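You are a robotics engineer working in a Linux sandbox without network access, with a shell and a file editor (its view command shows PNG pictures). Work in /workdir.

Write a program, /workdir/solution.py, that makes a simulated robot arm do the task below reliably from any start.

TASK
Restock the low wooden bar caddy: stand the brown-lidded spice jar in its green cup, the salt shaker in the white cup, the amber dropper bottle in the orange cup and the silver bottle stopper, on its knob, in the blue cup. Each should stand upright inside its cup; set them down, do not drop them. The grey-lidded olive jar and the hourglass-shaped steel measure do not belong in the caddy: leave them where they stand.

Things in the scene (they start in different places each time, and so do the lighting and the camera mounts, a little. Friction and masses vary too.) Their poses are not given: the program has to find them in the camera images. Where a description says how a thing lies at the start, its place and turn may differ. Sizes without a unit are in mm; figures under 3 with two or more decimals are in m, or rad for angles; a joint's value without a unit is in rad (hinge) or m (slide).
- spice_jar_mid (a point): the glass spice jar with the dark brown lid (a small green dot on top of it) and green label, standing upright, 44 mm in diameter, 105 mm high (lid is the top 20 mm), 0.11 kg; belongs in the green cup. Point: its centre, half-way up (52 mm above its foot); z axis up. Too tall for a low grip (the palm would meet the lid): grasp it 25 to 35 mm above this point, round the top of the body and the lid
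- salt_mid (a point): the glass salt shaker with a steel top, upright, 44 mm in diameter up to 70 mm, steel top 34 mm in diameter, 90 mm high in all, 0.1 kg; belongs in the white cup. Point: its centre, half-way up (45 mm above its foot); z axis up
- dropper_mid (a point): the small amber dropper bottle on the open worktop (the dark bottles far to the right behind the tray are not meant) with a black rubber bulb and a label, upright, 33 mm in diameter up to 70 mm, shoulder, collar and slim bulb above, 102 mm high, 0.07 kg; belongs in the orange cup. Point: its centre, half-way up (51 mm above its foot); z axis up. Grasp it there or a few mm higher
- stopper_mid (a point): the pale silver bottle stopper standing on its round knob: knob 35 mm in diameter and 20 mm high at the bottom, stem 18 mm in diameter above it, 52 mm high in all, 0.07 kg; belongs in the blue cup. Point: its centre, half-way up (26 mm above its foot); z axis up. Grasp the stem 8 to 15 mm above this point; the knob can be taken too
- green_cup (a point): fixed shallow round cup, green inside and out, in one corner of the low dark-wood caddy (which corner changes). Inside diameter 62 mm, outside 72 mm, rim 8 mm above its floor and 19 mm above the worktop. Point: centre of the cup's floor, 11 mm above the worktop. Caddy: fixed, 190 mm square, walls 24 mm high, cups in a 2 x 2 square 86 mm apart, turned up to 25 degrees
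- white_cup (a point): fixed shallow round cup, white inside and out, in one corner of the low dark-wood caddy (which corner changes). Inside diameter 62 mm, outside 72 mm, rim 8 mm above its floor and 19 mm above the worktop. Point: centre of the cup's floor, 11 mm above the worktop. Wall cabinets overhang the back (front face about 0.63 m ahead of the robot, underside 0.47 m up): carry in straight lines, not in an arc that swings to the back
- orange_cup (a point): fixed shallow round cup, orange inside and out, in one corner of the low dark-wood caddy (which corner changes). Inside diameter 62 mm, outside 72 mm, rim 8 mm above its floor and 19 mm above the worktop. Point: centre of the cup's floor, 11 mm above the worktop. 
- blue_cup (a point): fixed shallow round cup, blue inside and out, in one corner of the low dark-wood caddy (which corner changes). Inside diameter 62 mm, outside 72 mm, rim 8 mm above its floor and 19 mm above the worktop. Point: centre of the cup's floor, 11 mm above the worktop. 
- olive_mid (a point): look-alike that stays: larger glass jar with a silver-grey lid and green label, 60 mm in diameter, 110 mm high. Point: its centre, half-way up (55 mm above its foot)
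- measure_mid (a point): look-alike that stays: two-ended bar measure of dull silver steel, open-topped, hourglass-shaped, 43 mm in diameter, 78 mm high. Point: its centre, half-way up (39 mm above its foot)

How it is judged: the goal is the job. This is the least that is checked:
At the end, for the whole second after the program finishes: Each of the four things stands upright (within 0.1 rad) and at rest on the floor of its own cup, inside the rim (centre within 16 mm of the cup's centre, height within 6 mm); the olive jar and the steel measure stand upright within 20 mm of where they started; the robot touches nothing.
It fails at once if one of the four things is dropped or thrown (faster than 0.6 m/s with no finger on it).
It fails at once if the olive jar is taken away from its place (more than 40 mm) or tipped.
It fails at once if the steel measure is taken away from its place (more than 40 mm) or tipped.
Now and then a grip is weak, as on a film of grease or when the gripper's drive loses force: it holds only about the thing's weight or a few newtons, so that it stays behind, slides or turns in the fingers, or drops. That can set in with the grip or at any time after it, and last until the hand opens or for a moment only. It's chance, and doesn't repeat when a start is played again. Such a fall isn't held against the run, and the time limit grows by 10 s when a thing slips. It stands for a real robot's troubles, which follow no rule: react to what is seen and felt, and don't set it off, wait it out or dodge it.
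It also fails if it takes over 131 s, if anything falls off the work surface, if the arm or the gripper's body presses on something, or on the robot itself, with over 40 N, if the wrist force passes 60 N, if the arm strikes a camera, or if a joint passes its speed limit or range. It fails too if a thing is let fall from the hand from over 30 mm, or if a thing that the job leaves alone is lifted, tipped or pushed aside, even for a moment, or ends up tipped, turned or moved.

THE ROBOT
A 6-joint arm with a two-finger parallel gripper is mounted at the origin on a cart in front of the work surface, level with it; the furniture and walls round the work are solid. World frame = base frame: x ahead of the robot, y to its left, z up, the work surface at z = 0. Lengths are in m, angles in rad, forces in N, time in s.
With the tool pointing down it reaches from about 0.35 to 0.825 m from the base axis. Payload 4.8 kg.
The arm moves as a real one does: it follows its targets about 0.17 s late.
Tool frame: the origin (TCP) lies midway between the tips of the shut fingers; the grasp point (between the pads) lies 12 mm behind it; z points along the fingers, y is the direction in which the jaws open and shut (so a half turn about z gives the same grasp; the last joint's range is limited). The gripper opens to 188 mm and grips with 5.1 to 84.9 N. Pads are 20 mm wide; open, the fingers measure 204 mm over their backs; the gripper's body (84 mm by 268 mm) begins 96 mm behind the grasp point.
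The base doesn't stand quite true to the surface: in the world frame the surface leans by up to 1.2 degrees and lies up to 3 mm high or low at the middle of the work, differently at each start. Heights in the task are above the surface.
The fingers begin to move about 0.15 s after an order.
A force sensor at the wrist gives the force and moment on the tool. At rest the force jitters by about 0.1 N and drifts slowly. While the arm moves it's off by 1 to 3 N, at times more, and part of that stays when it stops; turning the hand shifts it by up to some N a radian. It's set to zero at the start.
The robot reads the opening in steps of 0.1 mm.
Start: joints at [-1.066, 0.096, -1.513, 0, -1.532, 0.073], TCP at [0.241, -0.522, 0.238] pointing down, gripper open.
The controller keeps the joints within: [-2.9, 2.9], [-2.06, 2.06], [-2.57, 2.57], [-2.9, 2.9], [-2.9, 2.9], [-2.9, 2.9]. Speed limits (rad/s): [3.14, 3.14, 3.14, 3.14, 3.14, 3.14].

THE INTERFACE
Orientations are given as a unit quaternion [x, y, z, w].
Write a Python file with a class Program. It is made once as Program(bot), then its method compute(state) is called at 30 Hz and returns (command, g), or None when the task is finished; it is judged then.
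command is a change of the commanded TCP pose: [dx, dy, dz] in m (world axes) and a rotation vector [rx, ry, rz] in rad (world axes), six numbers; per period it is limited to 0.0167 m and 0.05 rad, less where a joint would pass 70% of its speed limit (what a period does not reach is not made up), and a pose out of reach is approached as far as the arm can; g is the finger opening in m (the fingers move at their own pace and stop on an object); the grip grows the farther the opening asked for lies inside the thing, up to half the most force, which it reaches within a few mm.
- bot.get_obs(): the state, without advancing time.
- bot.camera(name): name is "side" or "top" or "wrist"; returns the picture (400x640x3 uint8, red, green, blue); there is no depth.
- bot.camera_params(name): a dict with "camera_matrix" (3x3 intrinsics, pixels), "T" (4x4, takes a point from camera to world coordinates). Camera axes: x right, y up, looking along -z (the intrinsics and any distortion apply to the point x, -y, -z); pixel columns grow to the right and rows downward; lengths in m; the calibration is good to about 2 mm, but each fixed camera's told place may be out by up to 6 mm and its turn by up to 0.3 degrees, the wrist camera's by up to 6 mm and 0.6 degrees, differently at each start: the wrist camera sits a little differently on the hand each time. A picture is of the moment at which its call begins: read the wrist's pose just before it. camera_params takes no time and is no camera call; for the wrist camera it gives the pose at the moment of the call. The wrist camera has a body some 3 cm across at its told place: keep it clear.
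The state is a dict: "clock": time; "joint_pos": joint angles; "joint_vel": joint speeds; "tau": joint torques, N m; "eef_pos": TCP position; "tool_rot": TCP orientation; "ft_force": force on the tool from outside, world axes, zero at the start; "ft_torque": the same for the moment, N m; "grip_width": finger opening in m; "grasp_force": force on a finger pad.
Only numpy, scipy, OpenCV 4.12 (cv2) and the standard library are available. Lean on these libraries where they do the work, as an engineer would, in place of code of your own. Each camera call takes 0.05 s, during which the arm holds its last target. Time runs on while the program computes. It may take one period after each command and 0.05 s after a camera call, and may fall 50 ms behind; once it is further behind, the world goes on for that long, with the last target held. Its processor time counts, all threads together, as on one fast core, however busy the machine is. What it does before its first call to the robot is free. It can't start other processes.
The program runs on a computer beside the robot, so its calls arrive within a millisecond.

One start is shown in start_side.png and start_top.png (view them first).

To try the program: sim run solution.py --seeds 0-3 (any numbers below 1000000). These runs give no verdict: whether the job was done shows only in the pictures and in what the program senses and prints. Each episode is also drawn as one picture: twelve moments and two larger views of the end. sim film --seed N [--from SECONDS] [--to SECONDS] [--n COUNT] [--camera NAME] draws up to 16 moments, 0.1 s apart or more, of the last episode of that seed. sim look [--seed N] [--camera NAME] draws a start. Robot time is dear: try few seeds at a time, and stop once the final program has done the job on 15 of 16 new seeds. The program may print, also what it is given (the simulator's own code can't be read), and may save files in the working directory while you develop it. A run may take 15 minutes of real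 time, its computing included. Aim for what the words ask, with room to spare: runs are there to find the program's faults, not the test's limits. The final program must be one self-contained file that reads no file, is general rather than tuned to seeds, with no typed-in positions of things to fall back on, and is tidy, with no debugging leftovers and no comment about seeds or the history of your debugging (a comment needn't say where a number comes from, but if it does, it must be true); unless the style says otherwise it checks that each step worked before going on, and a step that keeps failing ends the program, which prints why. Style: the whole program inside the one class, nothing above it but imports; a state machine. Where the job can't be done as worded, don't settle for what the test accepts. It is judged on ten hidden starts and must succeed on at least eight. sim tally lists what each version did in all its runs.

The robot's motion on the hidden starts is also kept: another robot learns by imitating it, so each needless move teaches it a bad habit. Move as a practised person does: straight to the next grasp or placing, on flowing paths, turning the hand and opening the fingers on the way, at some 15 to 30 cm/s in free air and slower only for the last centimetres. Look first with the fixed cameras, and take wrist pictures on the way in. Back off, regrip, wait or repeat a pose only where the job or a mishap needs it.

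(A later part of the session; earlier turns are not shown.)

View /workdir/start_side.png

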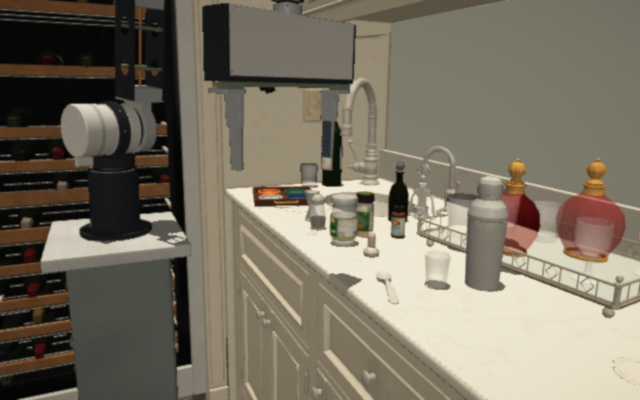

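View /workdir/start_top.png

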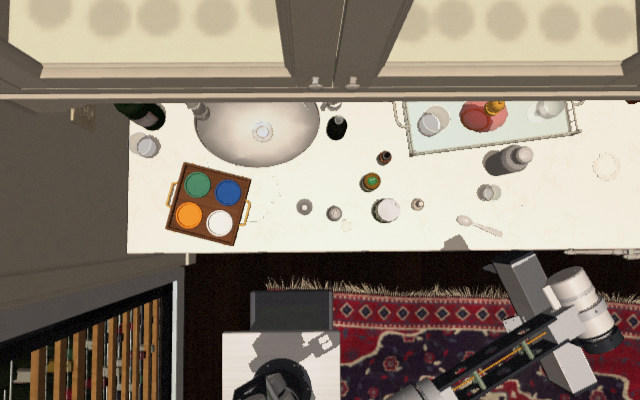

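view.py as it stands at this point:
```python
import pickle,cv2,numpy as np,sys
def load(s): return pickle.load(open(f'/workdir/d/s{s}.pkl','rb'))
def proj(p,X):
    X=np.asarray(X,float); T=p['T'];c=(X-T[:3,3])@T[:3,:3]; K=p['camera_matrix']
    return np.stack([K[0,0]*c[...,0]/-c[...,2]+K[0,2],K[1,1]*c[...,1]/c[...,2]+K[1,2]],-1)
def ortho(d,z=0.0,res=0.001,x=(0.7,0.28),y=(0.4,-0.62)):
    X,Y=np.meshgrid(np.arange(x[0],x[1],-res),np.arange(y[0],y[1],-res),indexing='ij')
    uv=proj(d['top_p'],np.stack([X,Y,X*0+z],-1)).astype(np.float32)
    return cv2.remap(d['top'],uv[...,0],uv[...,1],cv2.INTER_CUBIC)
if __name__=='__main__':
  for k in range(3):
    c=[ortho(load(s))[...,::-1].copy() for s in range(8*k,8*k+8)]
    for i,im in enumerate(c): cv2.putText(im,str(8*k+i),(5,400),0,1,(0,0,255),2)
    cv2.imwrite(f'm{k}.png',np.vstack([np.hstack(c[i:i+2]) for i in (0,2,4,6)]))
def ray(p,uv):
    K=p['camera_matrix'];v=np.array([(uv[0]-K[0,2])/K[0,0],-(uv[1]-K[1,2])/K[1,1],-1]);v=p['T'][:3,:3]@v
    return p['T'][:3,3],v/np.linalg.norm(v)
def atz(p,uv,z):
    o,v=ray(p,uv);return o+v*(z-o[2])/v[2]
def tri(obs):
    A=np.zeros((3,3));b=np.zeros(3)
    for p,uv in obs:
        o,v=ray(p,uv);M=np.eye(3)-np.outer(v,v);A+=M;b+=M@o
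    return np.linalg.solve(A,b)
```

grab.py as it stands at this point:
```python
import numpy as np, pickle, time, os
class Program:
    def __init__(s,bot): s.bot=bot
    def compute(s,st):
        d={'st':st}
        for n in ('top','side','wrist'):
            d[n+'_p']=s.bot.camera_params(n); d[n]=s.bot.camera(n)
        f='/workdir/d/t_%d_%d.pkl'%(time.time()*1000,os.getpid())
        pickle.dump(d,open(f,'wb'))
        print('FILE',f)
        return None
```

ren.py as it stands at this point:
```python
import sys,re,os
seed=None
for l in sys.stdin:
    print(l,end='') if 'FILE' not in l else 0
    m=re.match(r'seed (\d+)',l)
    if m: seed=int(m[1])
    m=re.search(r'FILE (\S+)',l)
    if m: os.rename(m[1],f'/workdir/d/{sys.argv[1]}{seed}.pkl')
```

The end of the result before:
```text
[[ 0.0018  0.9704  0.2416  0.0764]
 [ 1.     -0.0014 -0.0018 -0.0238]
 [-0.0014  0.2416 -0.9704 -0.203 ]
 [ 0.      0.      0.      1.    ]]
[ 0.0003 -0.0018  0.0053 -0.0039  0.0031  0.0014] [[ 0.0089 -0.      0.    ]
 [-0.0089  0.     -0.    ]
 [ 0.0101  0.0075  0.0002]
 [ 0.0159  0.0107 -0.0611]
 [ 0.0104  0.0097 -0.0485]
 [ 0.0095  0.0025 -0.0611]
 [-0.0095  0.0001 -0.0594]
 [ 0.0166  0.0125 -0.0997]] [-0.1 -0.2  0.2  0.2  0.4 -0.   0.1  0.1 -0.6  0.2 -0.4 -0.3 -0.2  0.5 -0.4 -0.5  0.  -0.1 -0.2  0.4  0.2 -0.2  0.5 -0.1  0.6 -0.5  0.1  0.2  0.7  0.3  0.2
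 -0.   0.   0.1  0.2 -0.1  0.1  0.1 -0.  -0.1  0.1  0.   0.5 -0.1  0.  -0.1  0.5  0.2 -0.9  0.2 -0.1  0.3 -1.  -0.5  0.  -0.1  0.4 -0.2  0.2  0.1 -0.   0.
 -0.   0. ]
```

```bash
cd /workdir; cat > per.py <<'E'
import cv2, numpy as np, itertools
class P:
    SHAPES = {
        "spice jar": [(0,19,6,22,(140,120,70)),(6,22,62,22,(70,95,60)),(62,22,85,20,(140,125,90)),
                      (85,22,105,22,(35,28,22)),(105,22,105,22,(140,95,40)),(105,12,105,12,(65,150,85))],
        "salt shaker": [(0,18,15,21,(120,115,112)),(15,21,34,20,(120,115,112)),(34,20,68,16,(140,135,132)),
                        (68,17,79,17,(125,123,120)),(79,16.5,86,13,(165,163,160)),(86,13,90,7,(195,193,190))],
        "dropper bottle": [(0,16.5,58,16.5,(70,45,35)),(58,16.5,64,11,(115,55,35)),(64,10.5,78,10.5,(28,24,22)),
                           (78,10,78,10,(70,66,62)),(78,6,98,6,(16,15,14)),(98,6,102,3,(16,15,14))],
        "stopper": [(0,13,7,17.5,(135,128,118)),(7,17.5,11,17.5,(135,128,118)),(11,16,19,10,(190,182,170)),
                    (19,9,48,8.5,(125,118,108)),(48,7.5,52,5,(210,202,190))],
        "olive jar": [(0,26,10,30,(140,140,120)),(10,30,65,30,(65,85,60)),(65,30,95,26,(120,120,100)),
                      (95,28,110,28,(125,123,125)),(110,28,110,28,(205,202,205))],
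        "measure": [(0,20,36,10,(100,100,100)),(36,10,78,21.5,(100,100,100)),(78,21.5,78,21.5,(135,134,133)),(42,8,42,8,(200,200,200))],
    }
    CUPS={"green cup":(70,140,95),"white cup":(220,220,220),"orange cup":(235,140,45),"blue cup":(50,95,175)}
    WORKTOP=(220,220,220); WOOD=(105,60,42)
    for n,c in CUPS.items(): SHAPES[n]=[(8,36,19,36,tuple(.6*v for v in c)),(19,36,19,36,c)]
    RING=np.array([(np.cos(a),np.sin(a)) for a in np.linspace(0,2*np.pi,24,endpoint=False)])
    EPS=0.025
    @staticmethod
    def project(cam,pts):
        K,T=cam
        c=(pts-T[:3,3])@T[:3,:3]
        return c[...,:2]/c[...,2:]*(-K[0,0],K[1,1])+K[:2,2]
    def solid(s,name,foot,axis):
        u=np.cross(axis,(0.6,0.8,0.01));u/=np.linalg.norm(u); ring=s.RING@np.array([u,np.cross(axis,u)])
        return [(foot+1e-3*np.vstack([z0*axis+r0*ring,z1*axis+r1*ring]),c) for z0,r0,z1,r1,c in s.SHAPES[name]]
    def paint(s,canvas,outlines,corner,scale):
        for uv,c in outlines:
            pts=np.round(((uv-corner+.5)*scale-.5)*16).astype(np.int32)
            cv2.fillConvexPoly(canvas,cv2.convexHull(pts),c,shift=4)
        return canvas
    def features(s,rgb):
        log=cv2.log(rgb+12)
        lab=cv2.transform(log,np.float32([[1/3,1/3,1/3],[.5,-.5,0],[.25,.25,-.5]]))
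        gx=cv2.Scharr(lab,-1,1,0,scale=1/32);gy=cv2.Scharr(lab,-1,0,1,scale=1/32)
        one=np.ones((1,3),np.float32)
        xx,yy,xy=(cv2.transform(a,one) for a in (gx*gx,gy*gy,gx*gy))
        e=xx+yy+s.EPS**2; r=np.sqrt(e)*s.SW
        return cv2.merge([(xx-yy)/e,2*xy/e,gx[...,0]/r,gy[...,0]/r]),lab[...,1:].copy()
    SW=1.0; BL=0.8; CW=2.0
    def match(s,img,cam,parts,reach,ground):
        outl=[(s.project(cam,p),c) for p,c in parts]
        uv=np.vstack([o for o,_ in outl]);lo=np.floor(uv.min(0)).astype(int)-4;size=np.ceil(uv.max(0)).astype(int)+5-lo
        w,h=size
        big=np.empty((3*h,3*w,3),np.uint8);big[:]=ground
        t=cv2.resize(s.paint(big,outl,lo,3),(w,h),interpolation=cv2.INTER_AREA).astype(np.float32)
        t=cv2.GaussianBlur(t,(0,0),s.BL)
        inside=s.paint(np.zeros((h,w),np.uint8),[(o,1) for o,_ in outl],lo,1)
        mask=cv2.dilate(inside,np.ones((5,5))).astype(np.float32)
        te,tc=s.features(t)
        crop=cv2.getRectSubPix(img,(w+2*reach,h+2*reach),tuple(lo+(size-1)/2))
        ie,ic=s.features(crop)
        corr=lambda a,b:cv2.matchTemplate(a,b,cv2.TM_CCORR)
        te*=mask[...,None];tt=float((te*te).sum())
        sc=corr(ie,te)/np.sqrt(tt*(corr((ie*ie).sum(2),mask)+.1*tt))
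        m=inside.astype(np.float32)/inside.sum()
        col=np.dstack([corr(ic[...,k].copy(),m)-float((tc[...,k]*m).sum()) for k in (0,1)])
        sc-=s.CW*np.maximum(np.linalg.norm(col,axis=2)-.05,0)**1
        _,best,_,(i,j)=cv2.minMaxLoc(sc)
        sh=np.array([i,j],float)-reach
        if 0<i<2*reach and 0<j<2*reach:
            for k,(a,b) in enumerate(((sc[j,i-1],sc[j,i+1]),(sc[j-1,i],sc[j+1,i]))):
                sh[k]+=.5*(b-a)/(2*best-a-b+1e-9)
        s.dbg=(t,crop[j:j+h,i:i+w])
        return best,sh
    def balance(s,rgb):
        px=rgb[::8,::8].reshape(-1,3).astype(np.float32);l=px.sum(1)
        white=np.median(px[l>=np.percentile(l,85)],0)
        return rgb*(220/white)
    def ground(s,cam,uv,z):
        K,T=cam;v=T[:3,:3]@[(uv[0]-K[0,2])/K[0,0],(K[1,2]-uv[1])/K[1,1],-1]
        return T[:3,3]+v*(z-T[2,3])/v[2]
    def seek(s,img,cam,name,xy,reach):
        z=.7e-3*max(b[2] for b in s.SHAPES[name]);up=np.array([0,0,1.])
        sc,sh=s.match(img,cam,s.solid(name,np.r_[xy,0],up),reach,s.WOOD if 'cup' in name else s.WORKTOP)
        return sc,s.ground(cam,s.project(cam,np.r_[xy,z])+sh,z)[:2]
    def cands(s,img,cam,name):
        c=[s.seek(img,cam,name,(x,y),17) for x in (.41,.495,.58) for y in (np.arange(.03,.36,.085) if 'cup' in name else np.arange(-.45,.08,.085))]
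        c.sort(key=lambda a:-a[0]);o=[]
        for sc,xy in c[:8]:
            sc,xy=s.seek(img,cam,name,xy,3)
            if all(np.linalg.norm(xy-b)>.02 for _,b in o): o.append((sc,xy))
        return sorted(o,key=lambda a:-a[0])
E
cat > t1.py <<'E'
from view import *
from per import P
import time
cv2.setNumThreads(1)
p=P();p.CW=1.;ims=[];res={}
for s in range(24):
    d=load(s);cam=(d['top_p']['camera_matrix'],d['top_p']['T']);img=p.balance(d['top']);t=time.process_time()
    o=ortho(d,.05)[...,::-1].copy();line=''
    for n in p.SHAPES:
        c=p.cands(img,cam,n);res[s,n]=c[0][1]
        line+=' %s %.2f/%.2f'%(n[:4],c[0][0],c[1][0] if len(c)>1 else 0)
        u=(int((.4-c[0][1][1])*1000),int((.7-c[0][1][0])*1000));cv2.circle(o,u,2,(0,0,255),-1);cv2.putText(o,n[:4],(u[0]-20,u[1]-30),0,.8,(0,0,255),2)
    print(s,line,'%.2f'%(time.process_time()-t));ims.append(cv2.resize(o[40:350],None,fx=.65,fy=.65,interpolation=cv2.INTER_AREA))
cv2.imwrite('m0.png',np.vstack([np.hstack(ims[i:i+3]) for i in range(0,24,3)]))
pickle.dump(res,open('d/lab.pkl','wb'))
E
python3 t1.py
```

View /workdir/m0.png

```text
Traceback (most recent call last):
  File "/workdir/t1.py", line 10, in <module>
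    c=p.cands(img,cam,n);res[s,n]=c[0][1]
  File "/workdir/per.py", line 80, in cands
    c=[s.seek(img,cam,name,(x,y),17) for x in (.41,.495,.58) for y in (np.arange(.03,.36,.085) if 'cup' in name else np.arange(-.45,.08,.085))]
       ~~~~~~^^^^^^^^^^^^^^^^^^^^^^^
  File "/workdir/per.py", line 77, in seek
    sc,sh=s.match(img,cam,s.solid(name,np.r_[xy,0],up),reach,s.WOOD if 'cup' in name else s.WORKTOP)
          ~~~~~~~^^^^^^^^^^^^^^^^^^^^^^^^^^^^^^^^^^^^^^^^^^^^^^^^^^^^^^^^^^^^^^^^^^^^^^^^^^^^^^^^^^^
  File "/workdir/per.py", line 59, in match
    col=np.dstack([corr(ic[...,k].copy(),m)-float((tc[...,k]*m).sum()) for k in (0,1)])
                   ~~~~^^^^^^^^^^^^^^^^^^^^
  File "/workdir/per.py", line 55, in <lambda>
    corr=lambda a,b:cv2.matchTemplate(a,b,cv2.TM_CCORR)
                    ~~~~~~~~~~~~~~~~~^^^^^^^^^^^^^^^^^^
cv2.error: OpenCV(4.12.0) /io/opencv/modules/imgproc/src/templmatch.cpp:1168: error: (-215:Assertion failed) (depth == CV_8U || depth == CV_32F) && type == _templ.type() && _img.dims() <= 2 in function 'matchTemplate'
```

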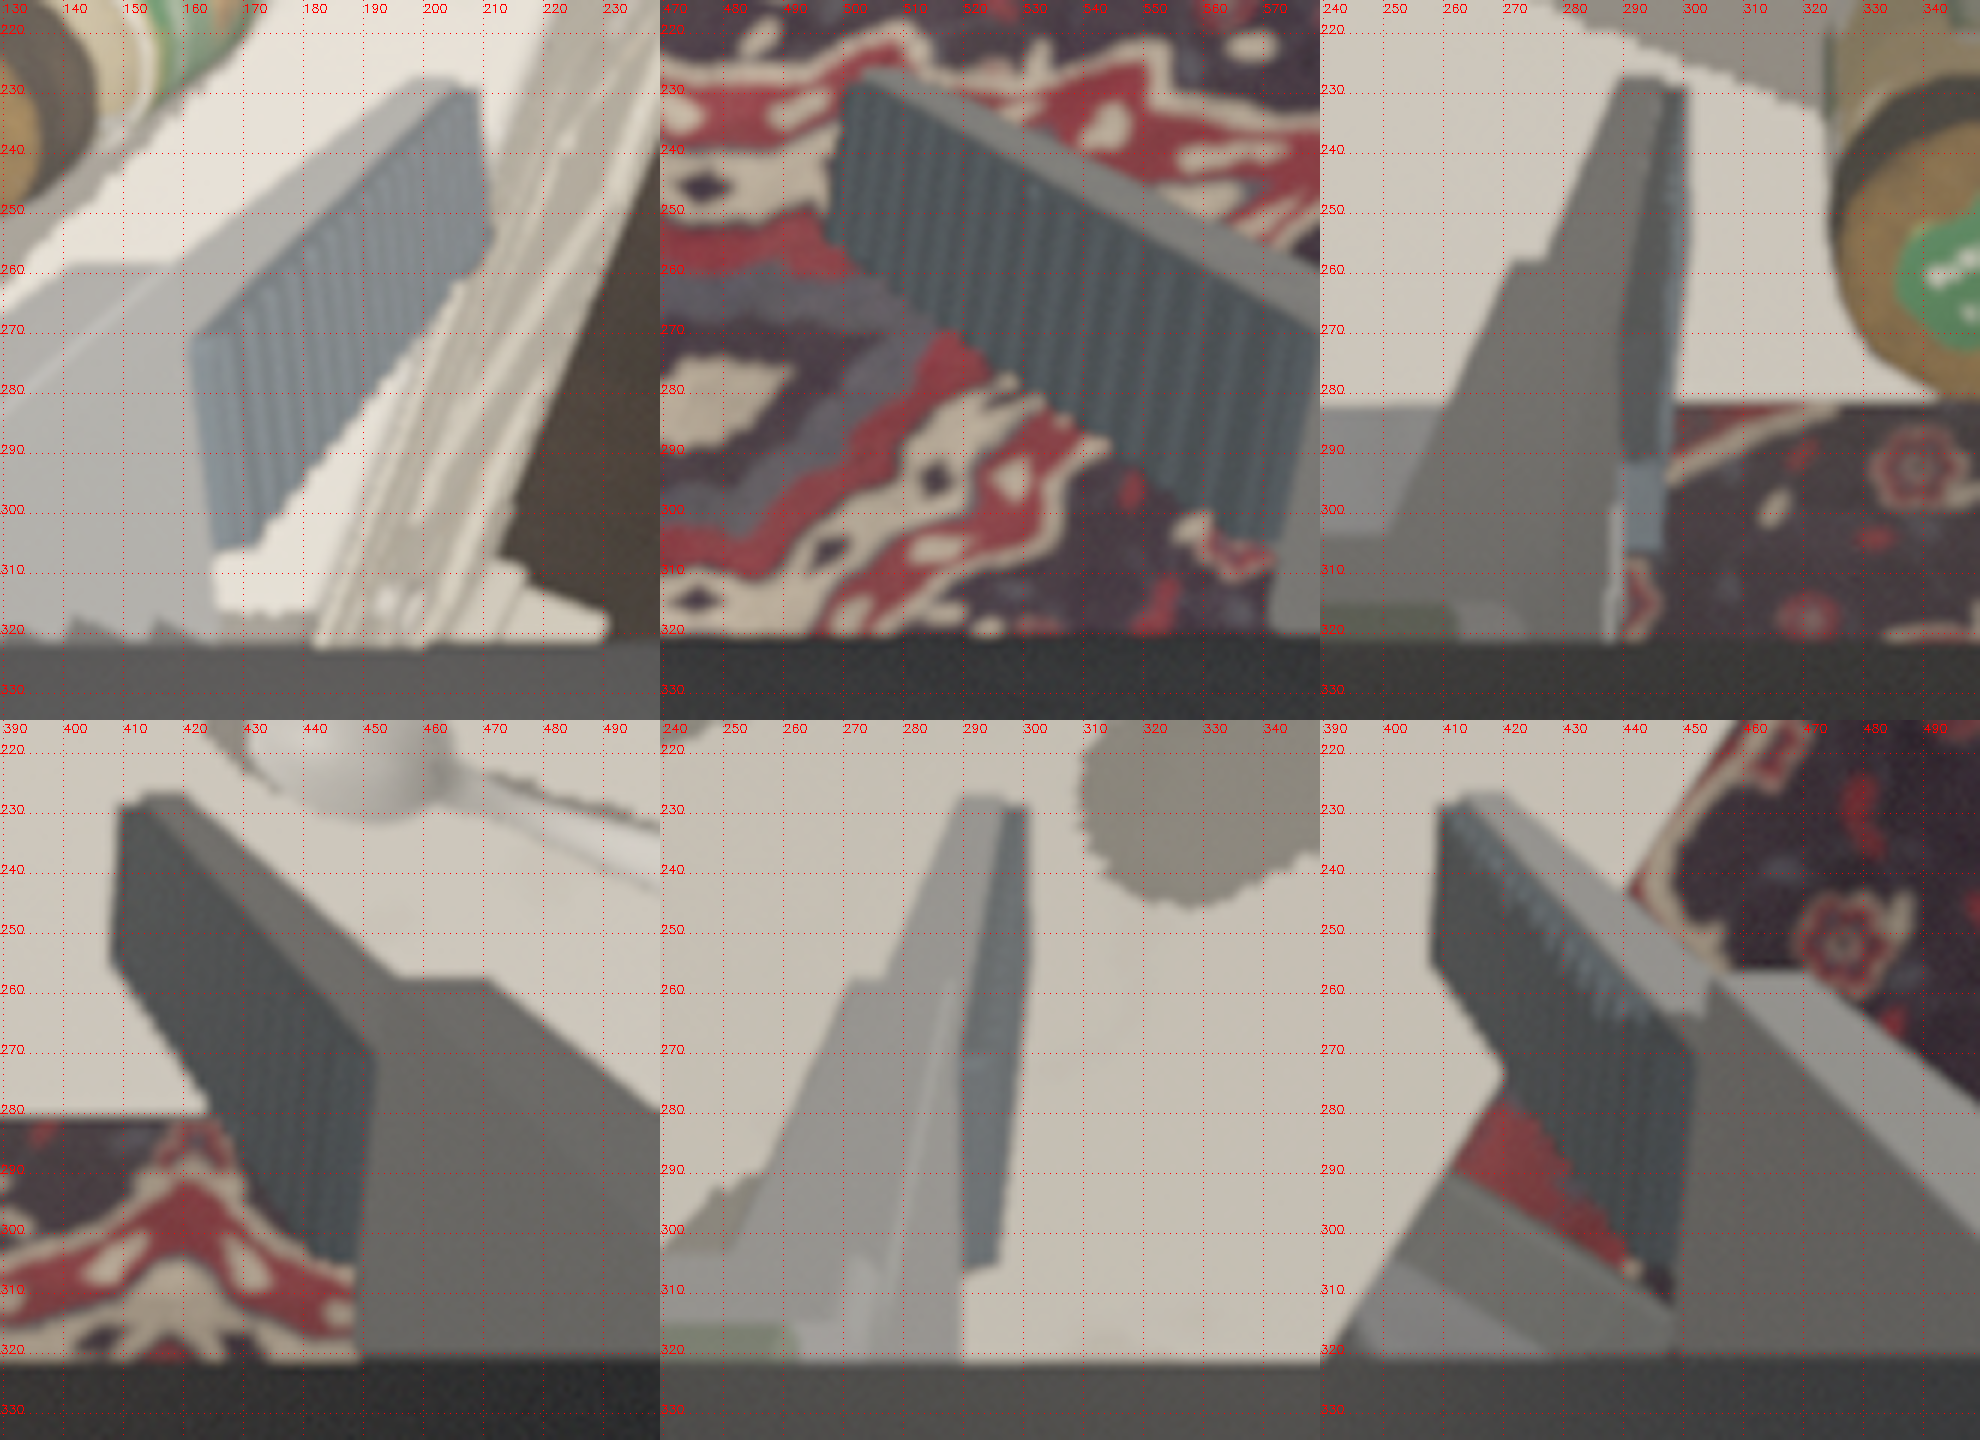

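```bash
cd /workdir; sed -i 's#/inside.sum()#/float(inside.sum())#' per.py; python3 t1.py
```

View /workdir/m0.png

```text
0  spic 0.78/0.40 salt 0.78/0.48 drop 0.82/0.40 stop 0.69/0.58 oliv 0.53/0.39 meas 0.61/0.58 gree 0.56/0.46 whit 0.68/0.44 oran 0.61/0.11 blue 0.60/0.26 0.62
1  spic 0.71/0.40 salt 0.82/0.48 drop 0.75/0.43 stop 0.68/0.54 oliv 0.66/0.33 meas 0.71/0.62 gree 0.60/0.44 whit 0.68/0.38 oran 0.57/0.13 blue 0.57/0.28 0.54
2  spic 0.75/0.26 salt 0.58/0.50 drop 0.74/0.49 stop 0.63/0.58 oliv 0.54/0.32 meas 0.55/0.50 gree 0.54/0.44 whit 0.61/0.43 oran 0.54/0.19 blue 0.59/0.27 0.51
3  spic 0.72/0.40 salt 0.81/0.57 drop 0.78/0.37 stop 0.69/0.59 oliv 0.60/0.31 meas 0.74/0.69 gree 0.55/0.47 whit 0.70/0.35 oran 0.55/0.15 blue 0.61/0.26 0.52
4  spic 0.75/0.52 salt 0.78/0.61 drop 0.79/0.57 stop 0.79/0.73 oliv 0.58/0.30 meas 0.77/0.54 gree 0.53/0.43 whit 0.64/0.42 oran 0.52/0.11 blue 0.54/0.22 0.54
5  spic 0.75/0.47 salt 0.79/0.53 drop 0.81/0.48 stop 0.69/0.55 oliv 0.61/0.33 meas 0.67/0.61 gree 0.57/0.42 whit 0.66/0.42 oran 0.60/0.12 blue 0.63/0.21 0.53
6  spic 0.70/0.51 salt 0.85/0.61 drop 0.71/0.53 stop 0.81/0.71 oliv 0.61/0.34 meas 0.77/0.67 gree 0.56/0.45 whit 0.69/0.42 oran 0.45/0.14 blue 0.45/0.24 0.53
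7  spic 0.73/0.56 salt 0.85/0.62 drop 0.76/0.45 stop 0.74/0.62 oliv 0.54/0.37 meas 0.76/0.63 gree 0.56/0.44 whit 0.65/0.41 oran 0.59/0.11 blue 0.57/0.23 0.53
8  spic 0.69/0.48 salt 0.77/0.54 drop 0.80/0.54 stop 0.73/0.70 oliv 0.57/0.33 meas 0.70/0.57 gree 0.53/0.44 whit 0.67/0.35 oran 0.50/0.13 blue 0.56/0.24 0.53
9  spic 0.75/0.43 salt 0.76/0.53 drop 0.77/0.49 stop 0.74/0.71 oliv 0.58/0.32 meas 0.69/0.59 gree 0.59/0.41 whit 0.62/0.38 oran 0.53/0.10 blue 0.56/0.23 0.53
10  spic 0.70/0.45 salt 0.80/0.57 drop 0.75/0.47 stop 0.69/0.60 oliv 0.60/0.37 meas 0.69/0.65 gree 0.54/0.50 whit 0.75/0.52 oran 0.56/0.19 blue 0.51/0.29 0.53
11  spic 0.75/0.32 salt 0.75/0.48 drop 0.74/0.42 stop 0.62/0.58 oliv 0.56/0.32 meas 0.58/0.56 gree 0.52/0.39 whit 0.60/0.41 oran 0.43/0.05 blue 0.56/0.25 0.55
12  spic 0.77/0.51 salt 0.78/0.55 drop 0.79/0.52 stop 0.75/0.72 oliv 0.58/0.36 meas 0.70/0.60 gree 0.59/0.46 whit 0.68/0.43 oran 0.57/0.15 blue 0.56/0.25 0.54
13  spic 0.69/0.44 salt 0.81/0.59 drop 0.71/0.44 stop 0.72/0.56 oliv 0.54/0.37 meas 0.77/0.61 gree 0.55/0.48 whit 0.70/0.42 oran 0.53/0.14 blue 0.46/0.27 0.54
14  spic 0.73/0.28 salt 0.71/0.45 drop 0.66/0.35 stop 0.68/0.47 oliv 0.57/0.36 meas 0.57/0.54 gree 0.50/0.44 whit 0.66/0.43 oran 0.57/0.10 blue 0.53/0.23 0.56
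15  spic 0.67/0.44 salt 0.82/0.52 drop 0.74/0.44 stop 0.71/0.65 oliv 0.65/0.33 meas 0.67/0.60 gree 0.53/0.44 whit 0.66/0.43 oran 0.47/0.12 blue 0.46/0.24 0.53
16  spic 0.74/0.42 salt 0.76/0.50 drop 0.79/0.50 stop 0.72/0.54 oliv 0.61/0.29 meas 0.75/0.50 gree 0.56/0.43 whit 0.65/0.34 oran 0.54/0.11 blue 0.57/0.22 0.52
17  spic 0.67/0.49 salt 0.81/0.54 drop 0.72/0.46 stop 0.76/0.66 oliv 0.64/0.35 meas 0.70/0.63 gree 0.43/0.43 whit 0.66/0.39 oran 0.44/0.13 blue 0.46/0.22 0.52
18  spic 0.78/0.37 salt 0.75/0.56 drop 0.81/0.38 stop 0.69/0.60 oliv 0.45/0.31 meas 0.65/0.60 gree 0.56/0.44 whit 0.67/0.39 oran 0.57/0.11 blue 0.55/0.26 0.52
19  spic 0.71/0.40 salt 0.79/0.58 drop 0.75/0.40 stop 0.72/0.64 oliv 0.59/0.31 meas 0.67/0.56 gree 0.52/0.45 whit 0.67/0.46 oran 0.49/0.13 blue 0.47/0.26 0.55
20  spic 0.63/0.41 salt 0.64/0.59 drop 0.65/0.37 stop 0.67/0.57 oliv 0.63/0.35 meas 0.74/0.58 gree 0.40/0.36 whit 0.59/0.44 oran 0.47/0.02 blue 0.49/0.19 0.54
21  spic 0.70/0.38 salt 0.79/0.52 drop 0.71/0.39 stop 0.69/0.59 oliv 0.59/0.30 meas 0.71/0.55 gree 0.53/0.43 whit 0.65/0.43 oran 0.44/0.10 blue 0.50/0.22 0.52
22  spic 0.68/0.46 salt 0.82/0.50 drop 0.82/0.51 stop 0.68/0.54 oliv 0.55/0.29 meas 0.70/0.58 gree 0.53/0.45 whit 0.67/0.35 oran 0.56/0.13 blue 0.53/0.24 0.53
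23  spic 0.70/0.23 salt 0.60/0.41 drop 0.70/0.31 stop 0.51/0.45 oliv 0.51/0.26 meas 0.48/0.42 gree 0.51/0.35 whit 0.53/0.41 oran 0.44/-0.02 blue 0.53/0.26 0.53
```

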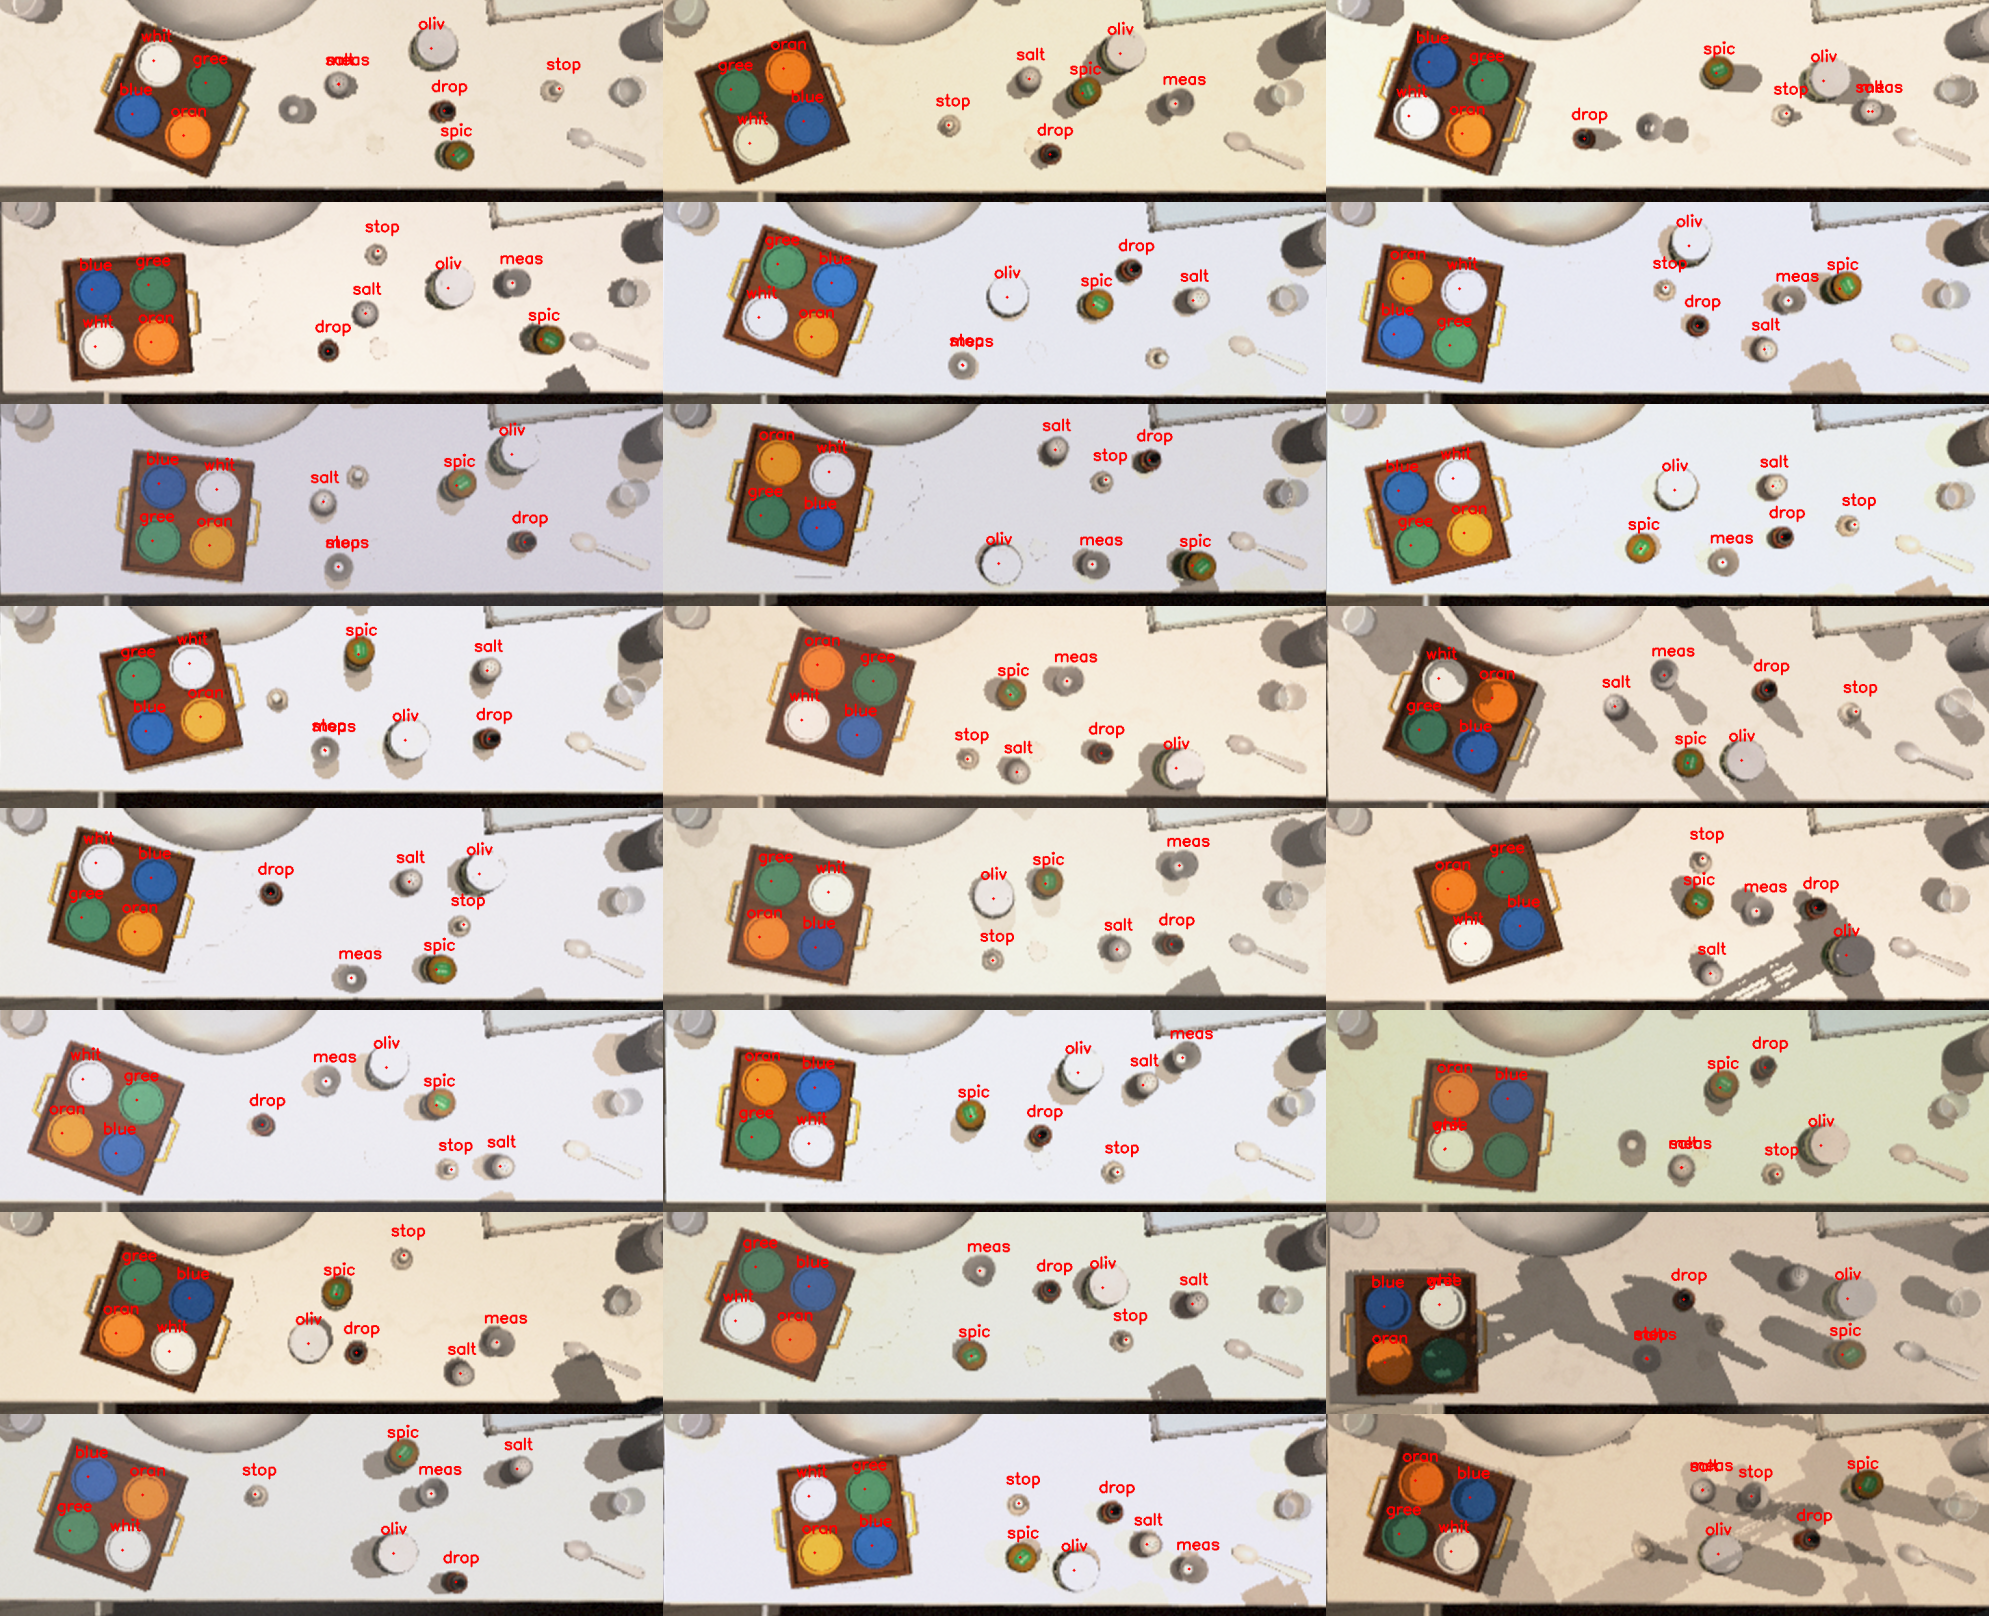

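```bash
cd /workdir; cat > t2.py <<'E'
from view import *
from per import P
import itertools
cv2.setNumThreads(1)
def joint(C):
    names=list(C);out=[]
    for combo in itertools.product(*[C[n][:4] for n in names]):
        xy=np.array([c[1] for c in combo]);D=np.linalg.norm(xy[:,None]-xy,axis=2)+np.eye(len(xy))
        if D.min()>.05: out.append((sum(c[0] for c in combo),xy))
    out.sort(key=lambda a:-a[0]);return out
if __name__=='__main__':
  p=P();p.CW=1.;res={};rows=[]
  for s in range(24):
    d=load(s);cam=(d['top_p']['camera_matrix'],d['top_p']['T']);img=p.balance(d['top']);row=[]
    for names in (list(p.SHAPES)[:6],list(p.SHAPES)[6:]):
        o=joint({n:p.cands(img,cam,n) for n in names});print(s,'%.2f'%(o[0][0]-o[1][0]) if len(o)>1 else 9,end=' | ')
        for n,xy in zip(names,o[0][1]):
            res[s,n]=xy;p.seek(img,cam,n,xy,2)
            if n in('salt shaker','stopper','measure'): row.append(np.vstack([cv2.resize(a,(80,80),interpolation=cv2.INTER_CUBIC) for a in p.dbg]))
    rows.append(np.vstack(row))
  cv2.imwrite('m0.png',np.vstack([np.hstack(rows[:12]),np.hstack(rows[12:])])[...,::-1].clip(0,255).astype(np.uint8))
  pickle.dump(res,open('d/lab.pkl','wb'))
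  for k in (0,1):
    A=np.array([v for (s,n),v in res.items() if ('cup' in n)==k]);print('\n',A.min(0),A.max(0))
  print(min(np.linalg.norm(res[s,a]-res[s,b]) for s in range(24) for a,b in itertools.combinations(list(p.SHAPES)[:6],2)))
E
python3 t2.py
```

View /workdir/m0.png

```text
0 0.26 | 0 0.24 | 1 0.36 | 1 0.29 | 2 0.03 | 2 0.18 | 3 0.29 | 3 0.36 | 4 0.28 | 4 0.21 | 5 0.33 | 5 0.24 | 6 0.34 | 6 0.31 | 7 0.36 | 7 0.24 | 8 0.29 | 8 0.34 | 9 0.28 | 9 0.25 | 10 0.30 | 10 0.28 | 11 0.06 | 11 0.18 | 12 0.32 | 12 0.25 | 13 0.33 | 13 0.29 | 14 0.26 | 14 0.23 | 15 0.38 | 15 0.28 | 16 0.32 | 16 0.31 | 17 0.28 | 17 0.27 | 18 0.18 | 18 0.28 | 19 0.35 | 19 0.23 | 20 0.07 | 20 0.11 | 21 0.42 | 21 0.22 | 22 0.27 | 22 0.32 | 23 0.06 | 23 0.12 | 
 [ 0.39801612 -0.46038022] [0.59425846 0.00745233]

 [0.42894985 0.06673515] [0.57589239 0.31082645]
0.06891687268414202
```

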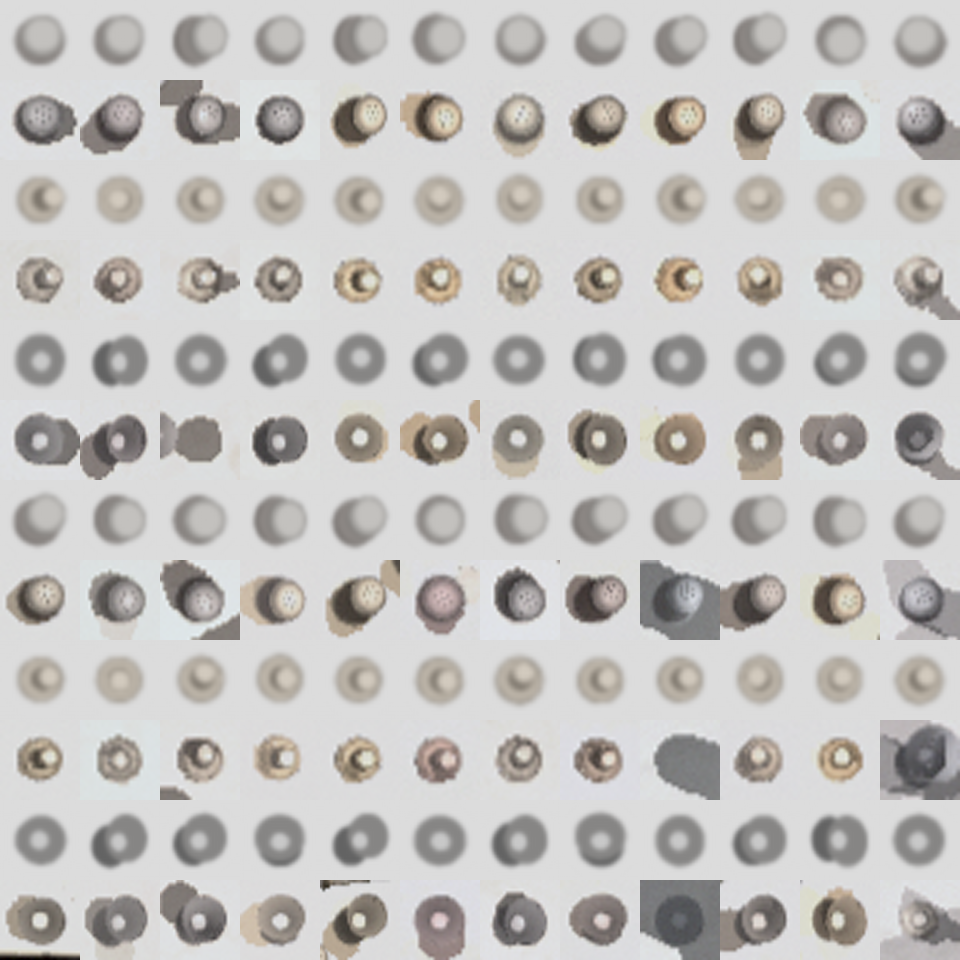

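```bash
cd /workdir; sim run grab.py --seeds 24-59 | python3 ren.py s >/dev/null
cat > t3.py <<'E'
from view import *
from per import P
import itertools,sys
from multiprocessing import Pool
cv2.setNumThreads(1)
lab=pickle.load(open('d/lab.pkl','rb'))
p=P();p.CW=1.
def fix(s,n,u,v,z):
    d=load(s);X=atz(d['top_p'],proj(d['top_p'],[.7-v/1000,.4-u/1000,0]),z);lab[s,n]=X[:2]
fix(2,'measure',498,233,.06);fix(20,'stopper',604,210,.02);fix(23,'stopper',490,245,.02);fix(23,'measure',662,162,.06)
D={}
for s in range(24):
    d=load(s)
    D[s]={c:(p.balance(d[c]),(d[c+'_p']['camera_matrix'],d[c+'_p']['T'])) for c in('top','side')}
    for n in p.SHAPES:
        for _ in range(2): lab[s,n]=p.seek(*D[s]['top'],n,lab[s,n],2)[1]
pickle.dump(lab,open('d/lab2.pkl','wb'))
if __name__=='__main__':
  G=['salt shaker','stopper','measure']
  for bl in (.4,.6,.8):
   for eps in (.012,.025,.05,.1):
    for sw in (.6,1):
     p.BL=bl;p.EPS=eps;p.SW=sw
     M=np.array([[[p.seek(*D[s]['top'],a,lab[s,b],2)[0] for b in G] for a in G] for s in range(24)])
     mg=[min(np.trace(m)-sum(m[i,q[i]] for i in range(3)) for q in list(itertools.permutations(range(3)))[1:]) for m in M]
     print(bl,eps,sw,M.mean(0).round(2).ravel(),np.sort(mg)[:4].round(2),np.mean(mg).round(2))
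  p.BL=.6;p.EPS=.025;p.SW=1
  for s in range(24):
     print(s,np.array([[p.match(*D[s]['side'],p.solid(a,np.r_[lab[s,b],0],np.array([0,0,1.])),7,p.WORKTOP)[0] for a in G] for b in G]).round(2).tolist())
E
python3 t3.py
```

```text
0.4 0.012 0.6 [0.68 0.25 0.41 0.37 0.64 0.49 0.57 0.29 0.65] [-0.08  0.2   0.23  0.23] 0.34
0.4 0.012 1 [0.69 0.27 0.44 0.4  0.63 0.49 0.55 0.31 0.65] [-0.01  0.18  0.27  0.3 ] 0.34
0.4 0.025 0.6 [0.7  0.25 0.42 0.36 0.65 0.48 0.57 0.29 0.68] [-0.05  0.22  0.26  0.28] 0.38
0.4 0.025 1 [0.7  0.27 0.45 0.39 0.64 0.48 0.54 0.31 0.68] [0.02 0.21 0.31 0.35] 0.38
0.4 0.05 0.6 [0.72 0.26 0.45 0.35 0.68 0.48 0.56 0.29 0.71] [0.   0.23 0.31 0.35] 0.41
0.4 0.05 1 [0.72 0.27 0.47 0.37 0.67 0.48 0.54 0.31 0.71] [0.06 0.21 0.35 0.38] 0.42
0.4 0.1 0.6 [0.74 0.27 0.48 0.35 0.71 0.48 0.56 0.29 0.74] [0.05 0.2  0.35 0.36] 0.43
0.4 0.1 1 [0.74 0.28 0.49 0.37 0.7  0.48 0.54 0.31 0.73] [0.1  0.17 0.37 0.37] 0.43
0.6 0.012 0.6 [0.74 0.26 0.47 0.41 0.68 0.57 0.6  0.29 0.64] [-0.15  0.14  0.18  0.22] 0.31
0.6 0.012 1 [0.73 0.27 0.49 0.44 0.67 0.56 0.57 0.32 0.65] [-0.07  0.12  0.25  0.25] 0.31
0.6 0.025 0.6 [0.76 0.26 0.48 0.4  0.7  0.57 0.6  0.29 0.67] [-0.11  0.18  0.23  0.25] 0.35
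0.6 0.025 1 [0.75 0.28 0.49 0.42 0.69 0.55 0.57 0.32 0.68] [-0.04  0.15  0.28  0.3 ] 0.36
0.6 0.05 0.6 [0.78 0.28 0.5  0.39 0.73 0.56 0.6  0.29 0.72] [-0.06  0.2   0.29  0.3 ] 0.39
0.6 0.05 1 [0.77 0.28 0.51 0.41 0.72 0.54 0.57 0.32 0.72] [0.01 0.17 0.32 0.37] 0.4
0.6 0.1 0.6 [0.79 0.3  0.53 0.4  0.76 0.54 0.6  0.3  0.75] [0.   0.18 0.31 0.33] 0.4
0.6 0.1 1 [0.78 0.3  0.53 0.4  0.74 0.53 0.58 0.32 0.75] [0.06 0.15 0.32 0.35] 0.41
0.8 0.012 0.6 [0.76 0.26 0.5  0.43 0.66 0.6  0.6  0.29 0.63] [-0.14  0.13  0.16  0.18] 0.28
0.8 0.012 1 [0.75 0.28 0.51 0.45 0.65 0.58 0.58 0.32 0.64] [-0.08  0.09  0.22  0.22] 0.29
0.8 0.025 0.6 [0.78 0.27 0.51 0.43 0.69 0.59 0.6  0.29 0.67] [-0.13  0.15  0.19  0.21] 0.32
0.8 0.025 1 [0.77 0.28 0.52 0.44 0.69 0.58 0.58 0.32 0.67] [-0.06  0.12  0.25  0.26] 0.33
0.8 0.05 0.6 [0.8  0.29 0.54 0.43 0.73 0.59 0.61 0.3  0.71] [-0.08  0.17  0.25  0.26] 0.35
0.8 0.05 1 [0.79 0.29 0.54 0.43 0.72 0.57 0.58 0.32 0.71] [-0.02  0.14  0.29  0.31] 0.37
0.8 0.1 0.6 [0.81 0.32 0.56 0.44 0.76 0.57 0.61 0.3  0.75] [-0.04  0.16  0.26  0.29] 0.37
0.8 0.1 1 [0.79 0.32 0.56 0.43 0.75 0.56 0.59 0.32 0.75] [0.02 0.13 0.28 0.32] 0.38
0 [[0.2, 0.22, 0.23], [0.12, 0.75, 0.25], [0.2, 0.17, 0.25]]
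1 [[0.25, 0.23, 0.28], [0.08, 0.35, 0.0], [0.19, 0.29, 0.34]]
2 [[0.24, 0.26, 0.19], [0.29, 0.34, 0.28], [0.22, 0.34, 0.38]]
3 [[0.65, 0.26, 0.5], [0.29, 0.28, 0.27], [0.29, 0.42, 0.53]]
4 [[0.49, 0.27, 0.35], [0.09, 0.65, 0.15], [0.17, 0.36, 0.38]]
5 [[0.41, 0.26, 0.27], [0.16, 0.46, 0.22], [0.28, 0.36, 0.48]]
6 [[0.46, 0.3, 0.37], [0.18, 0.72, 0.28], [0.15, 0.33, 0.35]]
7 [[0.45, 0.16, 0.36], [0.35, 0.45, 0.3], [0.41, 0.44, 0.65]]
8 [[0.57, 0.32, 0.35], [0.34, 0.66, 0.27], [0.32, 0.27, 0.52]]
9 [[0.53, 0.28, 0.35], [0.11, 0.22, 0.09], [0.14, 0.37, 0.36]]
10 [[0.35, 0.32, 0.23], [0.39, 0.2, 0.23], [0.24, 0.24, 0.41]]
11 [[0.11, 0.15, 0.15], [0.16, 0.48, 0.24], [0.33, 0.24, 0.59]]
12 [[0.45, 0.27, 0.38], [0.32, 0.59, 0.24], [0.36, 0.44, 0.54]]
13 [[0.41, 0.3, 0.35], [0.15, 0.69, 0.21], [0.28, 0.46, 0.5]]
14 [[0.43, 0.28, 0.26], [0.16, 0.1, 0.2], [0.17, 0.15, 0.17]]
15 [[0.43, 0.22, 0.31], [0.13, 0.61, 0.18], [0.19, 0.23, 0.41]]
16 [[0.37, 0.28, 0.3], [0.25, 0.56, 0.29], [0.25, 0.33, 0.45]]
17 [[0.42, 0.29, 0.24], [0.16, 0.68, 0.32], [0.32, 0.2, 0.17]]
18 [[0.49, 0.32, 0.37], [0.11, 0.72, 0.25], [0.42, 0.38, 0.65]]
19 [[0.56, 0.18, 0.36], [0.21, 0.56, 0.21], [0.25, 0.23, 0.36]]
20 [[0.26, 0.18, 0.17], [0.13, 0.22, 0.09], [0.29, 0.26, 0.36]]
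21 [[0.44, 0.26, 0.28], [0.14, 0.17, 0.09], [0.21, 0.19, 0.31]]
22 [[0.29, 0.23, 0.26], [0.18, 0.56, 0.25], [0.36, 0.22, 0.39]]
23 [[0.36, 0.42, 0.29], [0.22, 0.4, 0.21], [0.28, 0.23, 0.31]]
```

```bash
cd /workdir; cat > t4.py <<'E'
from t3 import *
import copy
p.BL=.5;p.EPS=.06;p.SW=1
G=['salt shaker','stopper','measure'];up=np.array([0,0,1.])
p.SHAPES['stopper']=[(0,12,7,17,(135,128,118)),(7,17,11,17,(135,128,118)),(11,15.5,16,13,(175,168,157)),(16,12,19,9,(195,187,175)),(19,8.5,48,8.5,(110,104,96)),(48,7,52,5,(210,202,190))]
WR={}
for f in (2,20):
    log,pics=pickle.load(open(f'd/f{f}.pkl','rb'))
    for n,st,c,im in pics[3::2]:
        if n!='wrist':continue
        cam=(c['camera_matrix'],c['T']);img=p.balance(im)
        for g in p.SHAPES:
            if 'cup' in g: continue
            uv=p.project(cam,np.vstack([a for a,_ in p.solid(g,np.r_[lab[f,g],0],up)]))
            if (uv.min(0)>15).all() and (uv.max(0)<(625,235)).all():
                sc,xy=p.seek(img,cam,g,lab[f,g],16)
                if sc>.3: WR.setdefault(g,[]).append((img,cam,xy))
def fit(g):
    rng=np.random.default_rng(0);side=[]
    for s in range(24):
        sc,sh=p.match(*D[s]['side'],p.solid(g,np.r_[lab[s,g],0],up),7,p.WORKTOP)
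        K,T=D[s]['side'][1];K=K.copy();K[:2,2]+=sh
        if sc>.4: side.append((D[s]['side'][0],(K,T),lab[s,g]))
    sets=[[(*D[s]['top'],lab[s,g]) for s in range(24)],side,WR[g][:10]]
    neg=[[(*D[s]['top'],lab[s,h]) for s in range(0,24,2)] for h in G if h!=g] if g in G else []
    def ev(S): return np.mean([p.match(i,c,p.solid(g,np.r_[xy,0],up),2,p.WORKTOP)[0] for i,c,xy in S]) if S else 0
    base=copy.deepcopy(p.SHAPES[g]);top=max(b[2] for b in base)
    def J():
        a=[ev(S) for S in sets];b=[ev(S) for S in neg];return a[0]+.6*a[1]+a[2]-.2*sum(b),np.round(a+b,2)
    best,inf=J();print(g,[len(S) for S in sets],inf,flush=True)
    for rnd in range(4):
      for k in range(len(base)):
        for what in ('c','r','r0','r1','z'):
          for sg in (1,-1):
            old=p.SHAPES[g];new=[list(b) for b in old];b=new[k]
            if what=='c': b[4]=tuple(min(240,int(v*(1+.12*sg))) for v in b[4])
            if what in('r','r0'): b[1]+=.5*sg*(2 if rnd==0 else 1)
            if what in('r','r1'): b[3]+=.5*sg*(2 if rnd==0 else 1)
            if what=='z':
                if b[2]==top or k+1==len(new) or new[k+1][0]!=b[2] or new[k+1][2]<=b[2]+2: continue
                b[2]+=2*sg;new[k+1][0]=b[2]
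            p.SHAPES[g]=[tuple(b) for b in new];j,i2=J()
            if j>best+.002: best,inf=j,i2;break
            p.SHAPES[g]=old
    print(g,inf,p.SHAPES[g],flush=True)
with Pool(4) as P_: P_.map(fit,list(p.SHAPES)[:6],1)
E
time python3 t4.py
```

```text
dropper bottle [24, 16, 9] [0.78 0.56 0.59]
stopper [24, 15, 10] [0.76 0.65 0.6  0.35 0.49]
spice jar [24, 20, 8] [0.75 0.54 0.57]
salt shaker [24, 12, 10] [0.75 0.5  0.41 0.29 0.5 ]
dropper bottle [0.81 0.56 0.67] [(0, 16.0, 58, 16.5, (68, 44, 34)), (58, 13.5, 64, 9.5, (101, 48, 30)), (64, 11.5, 78, 10.5, (28, 24, 22)), (78, 10.5, 78, 10.5, (70, 66, 62)), (78, 6, 98, 6, (16, 15, 14)), (98, 6, 102, 3, (16, 15, 14))]
olive jar [24, 2, 9] [0.63 0.43 0.43]
spice jar [0.75 0.54 0.58] [(0, 19, 8, 22, (140, 120, 70)), (8, 22, 62, 22, (70, 95, 60)), (62, 22, 85, 20, (140, 125, 90)), (85, 22, 105, 22, (35, 28, 22)), (105, 22, 105, 22, (123, 83, 35)), (105, 12, 105, 12, (65, 150, 85))]
stopper [0.77 0.67 0.69 0.34 0.49] [(0, 12, 7, 17, (132, 125, 115)), (7, 17, 11, 17, (151, 143, 132)), (11, 16.5, 16, 14.0, (175, 168, 157)), (16, 13.0, 23, 10.0, (195, 187, 175)), (23, 8.0, 46, 8.5, (153, 144, 133)), (46, 6.0, 52, 6.0, (210, 202, 190))]
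measure [24, 11, 2] [0.73 0.54 0.66 0.55 0.3 ]
salt shaker [0.79 0.56 0.5  0.28 0.46] [(0, 15.5, 21, 19.5, (134, 128, 125)), (21, 19.5, 32, 19.0, (134, 128, 125)), (32, 18.0, 66, 15.0, (140, 135, 132)), (66, 17, 77, 17, (125, 123, 120)), (77, 17.0, 82, 13.5, (184, 182, 179)), (82, 12.0, 90, 6.0, (240, 240, 237))]
olive jar [0.71 0.53 0.55] [(0, 27.5, 18, 31.5, (156, 156, 134)), (18, 30.5, 69, 32.5, (72, 95, 67)), (69, 30, 101, 26, (120, 120, 100)), (101, 28, 110, 28, (125, 123, 125)), (110, 28.5, 110, 28.5, (229, 226, 229))]
measure [0.75 0.61 0.69 0.54 0.34] [(0, 19.0, 40, 7.0, (125, 125, 125)), (40, 9.0, 78, 20.5, (100, 100, 100)), (78, 21.5, 78, 21.5, (151, 150, 148)), (42, 7.0, 42, 7.0, (176, 176, 176))]

real	0m39.035s
user	2m7.118s
sys	0m0.191s
```

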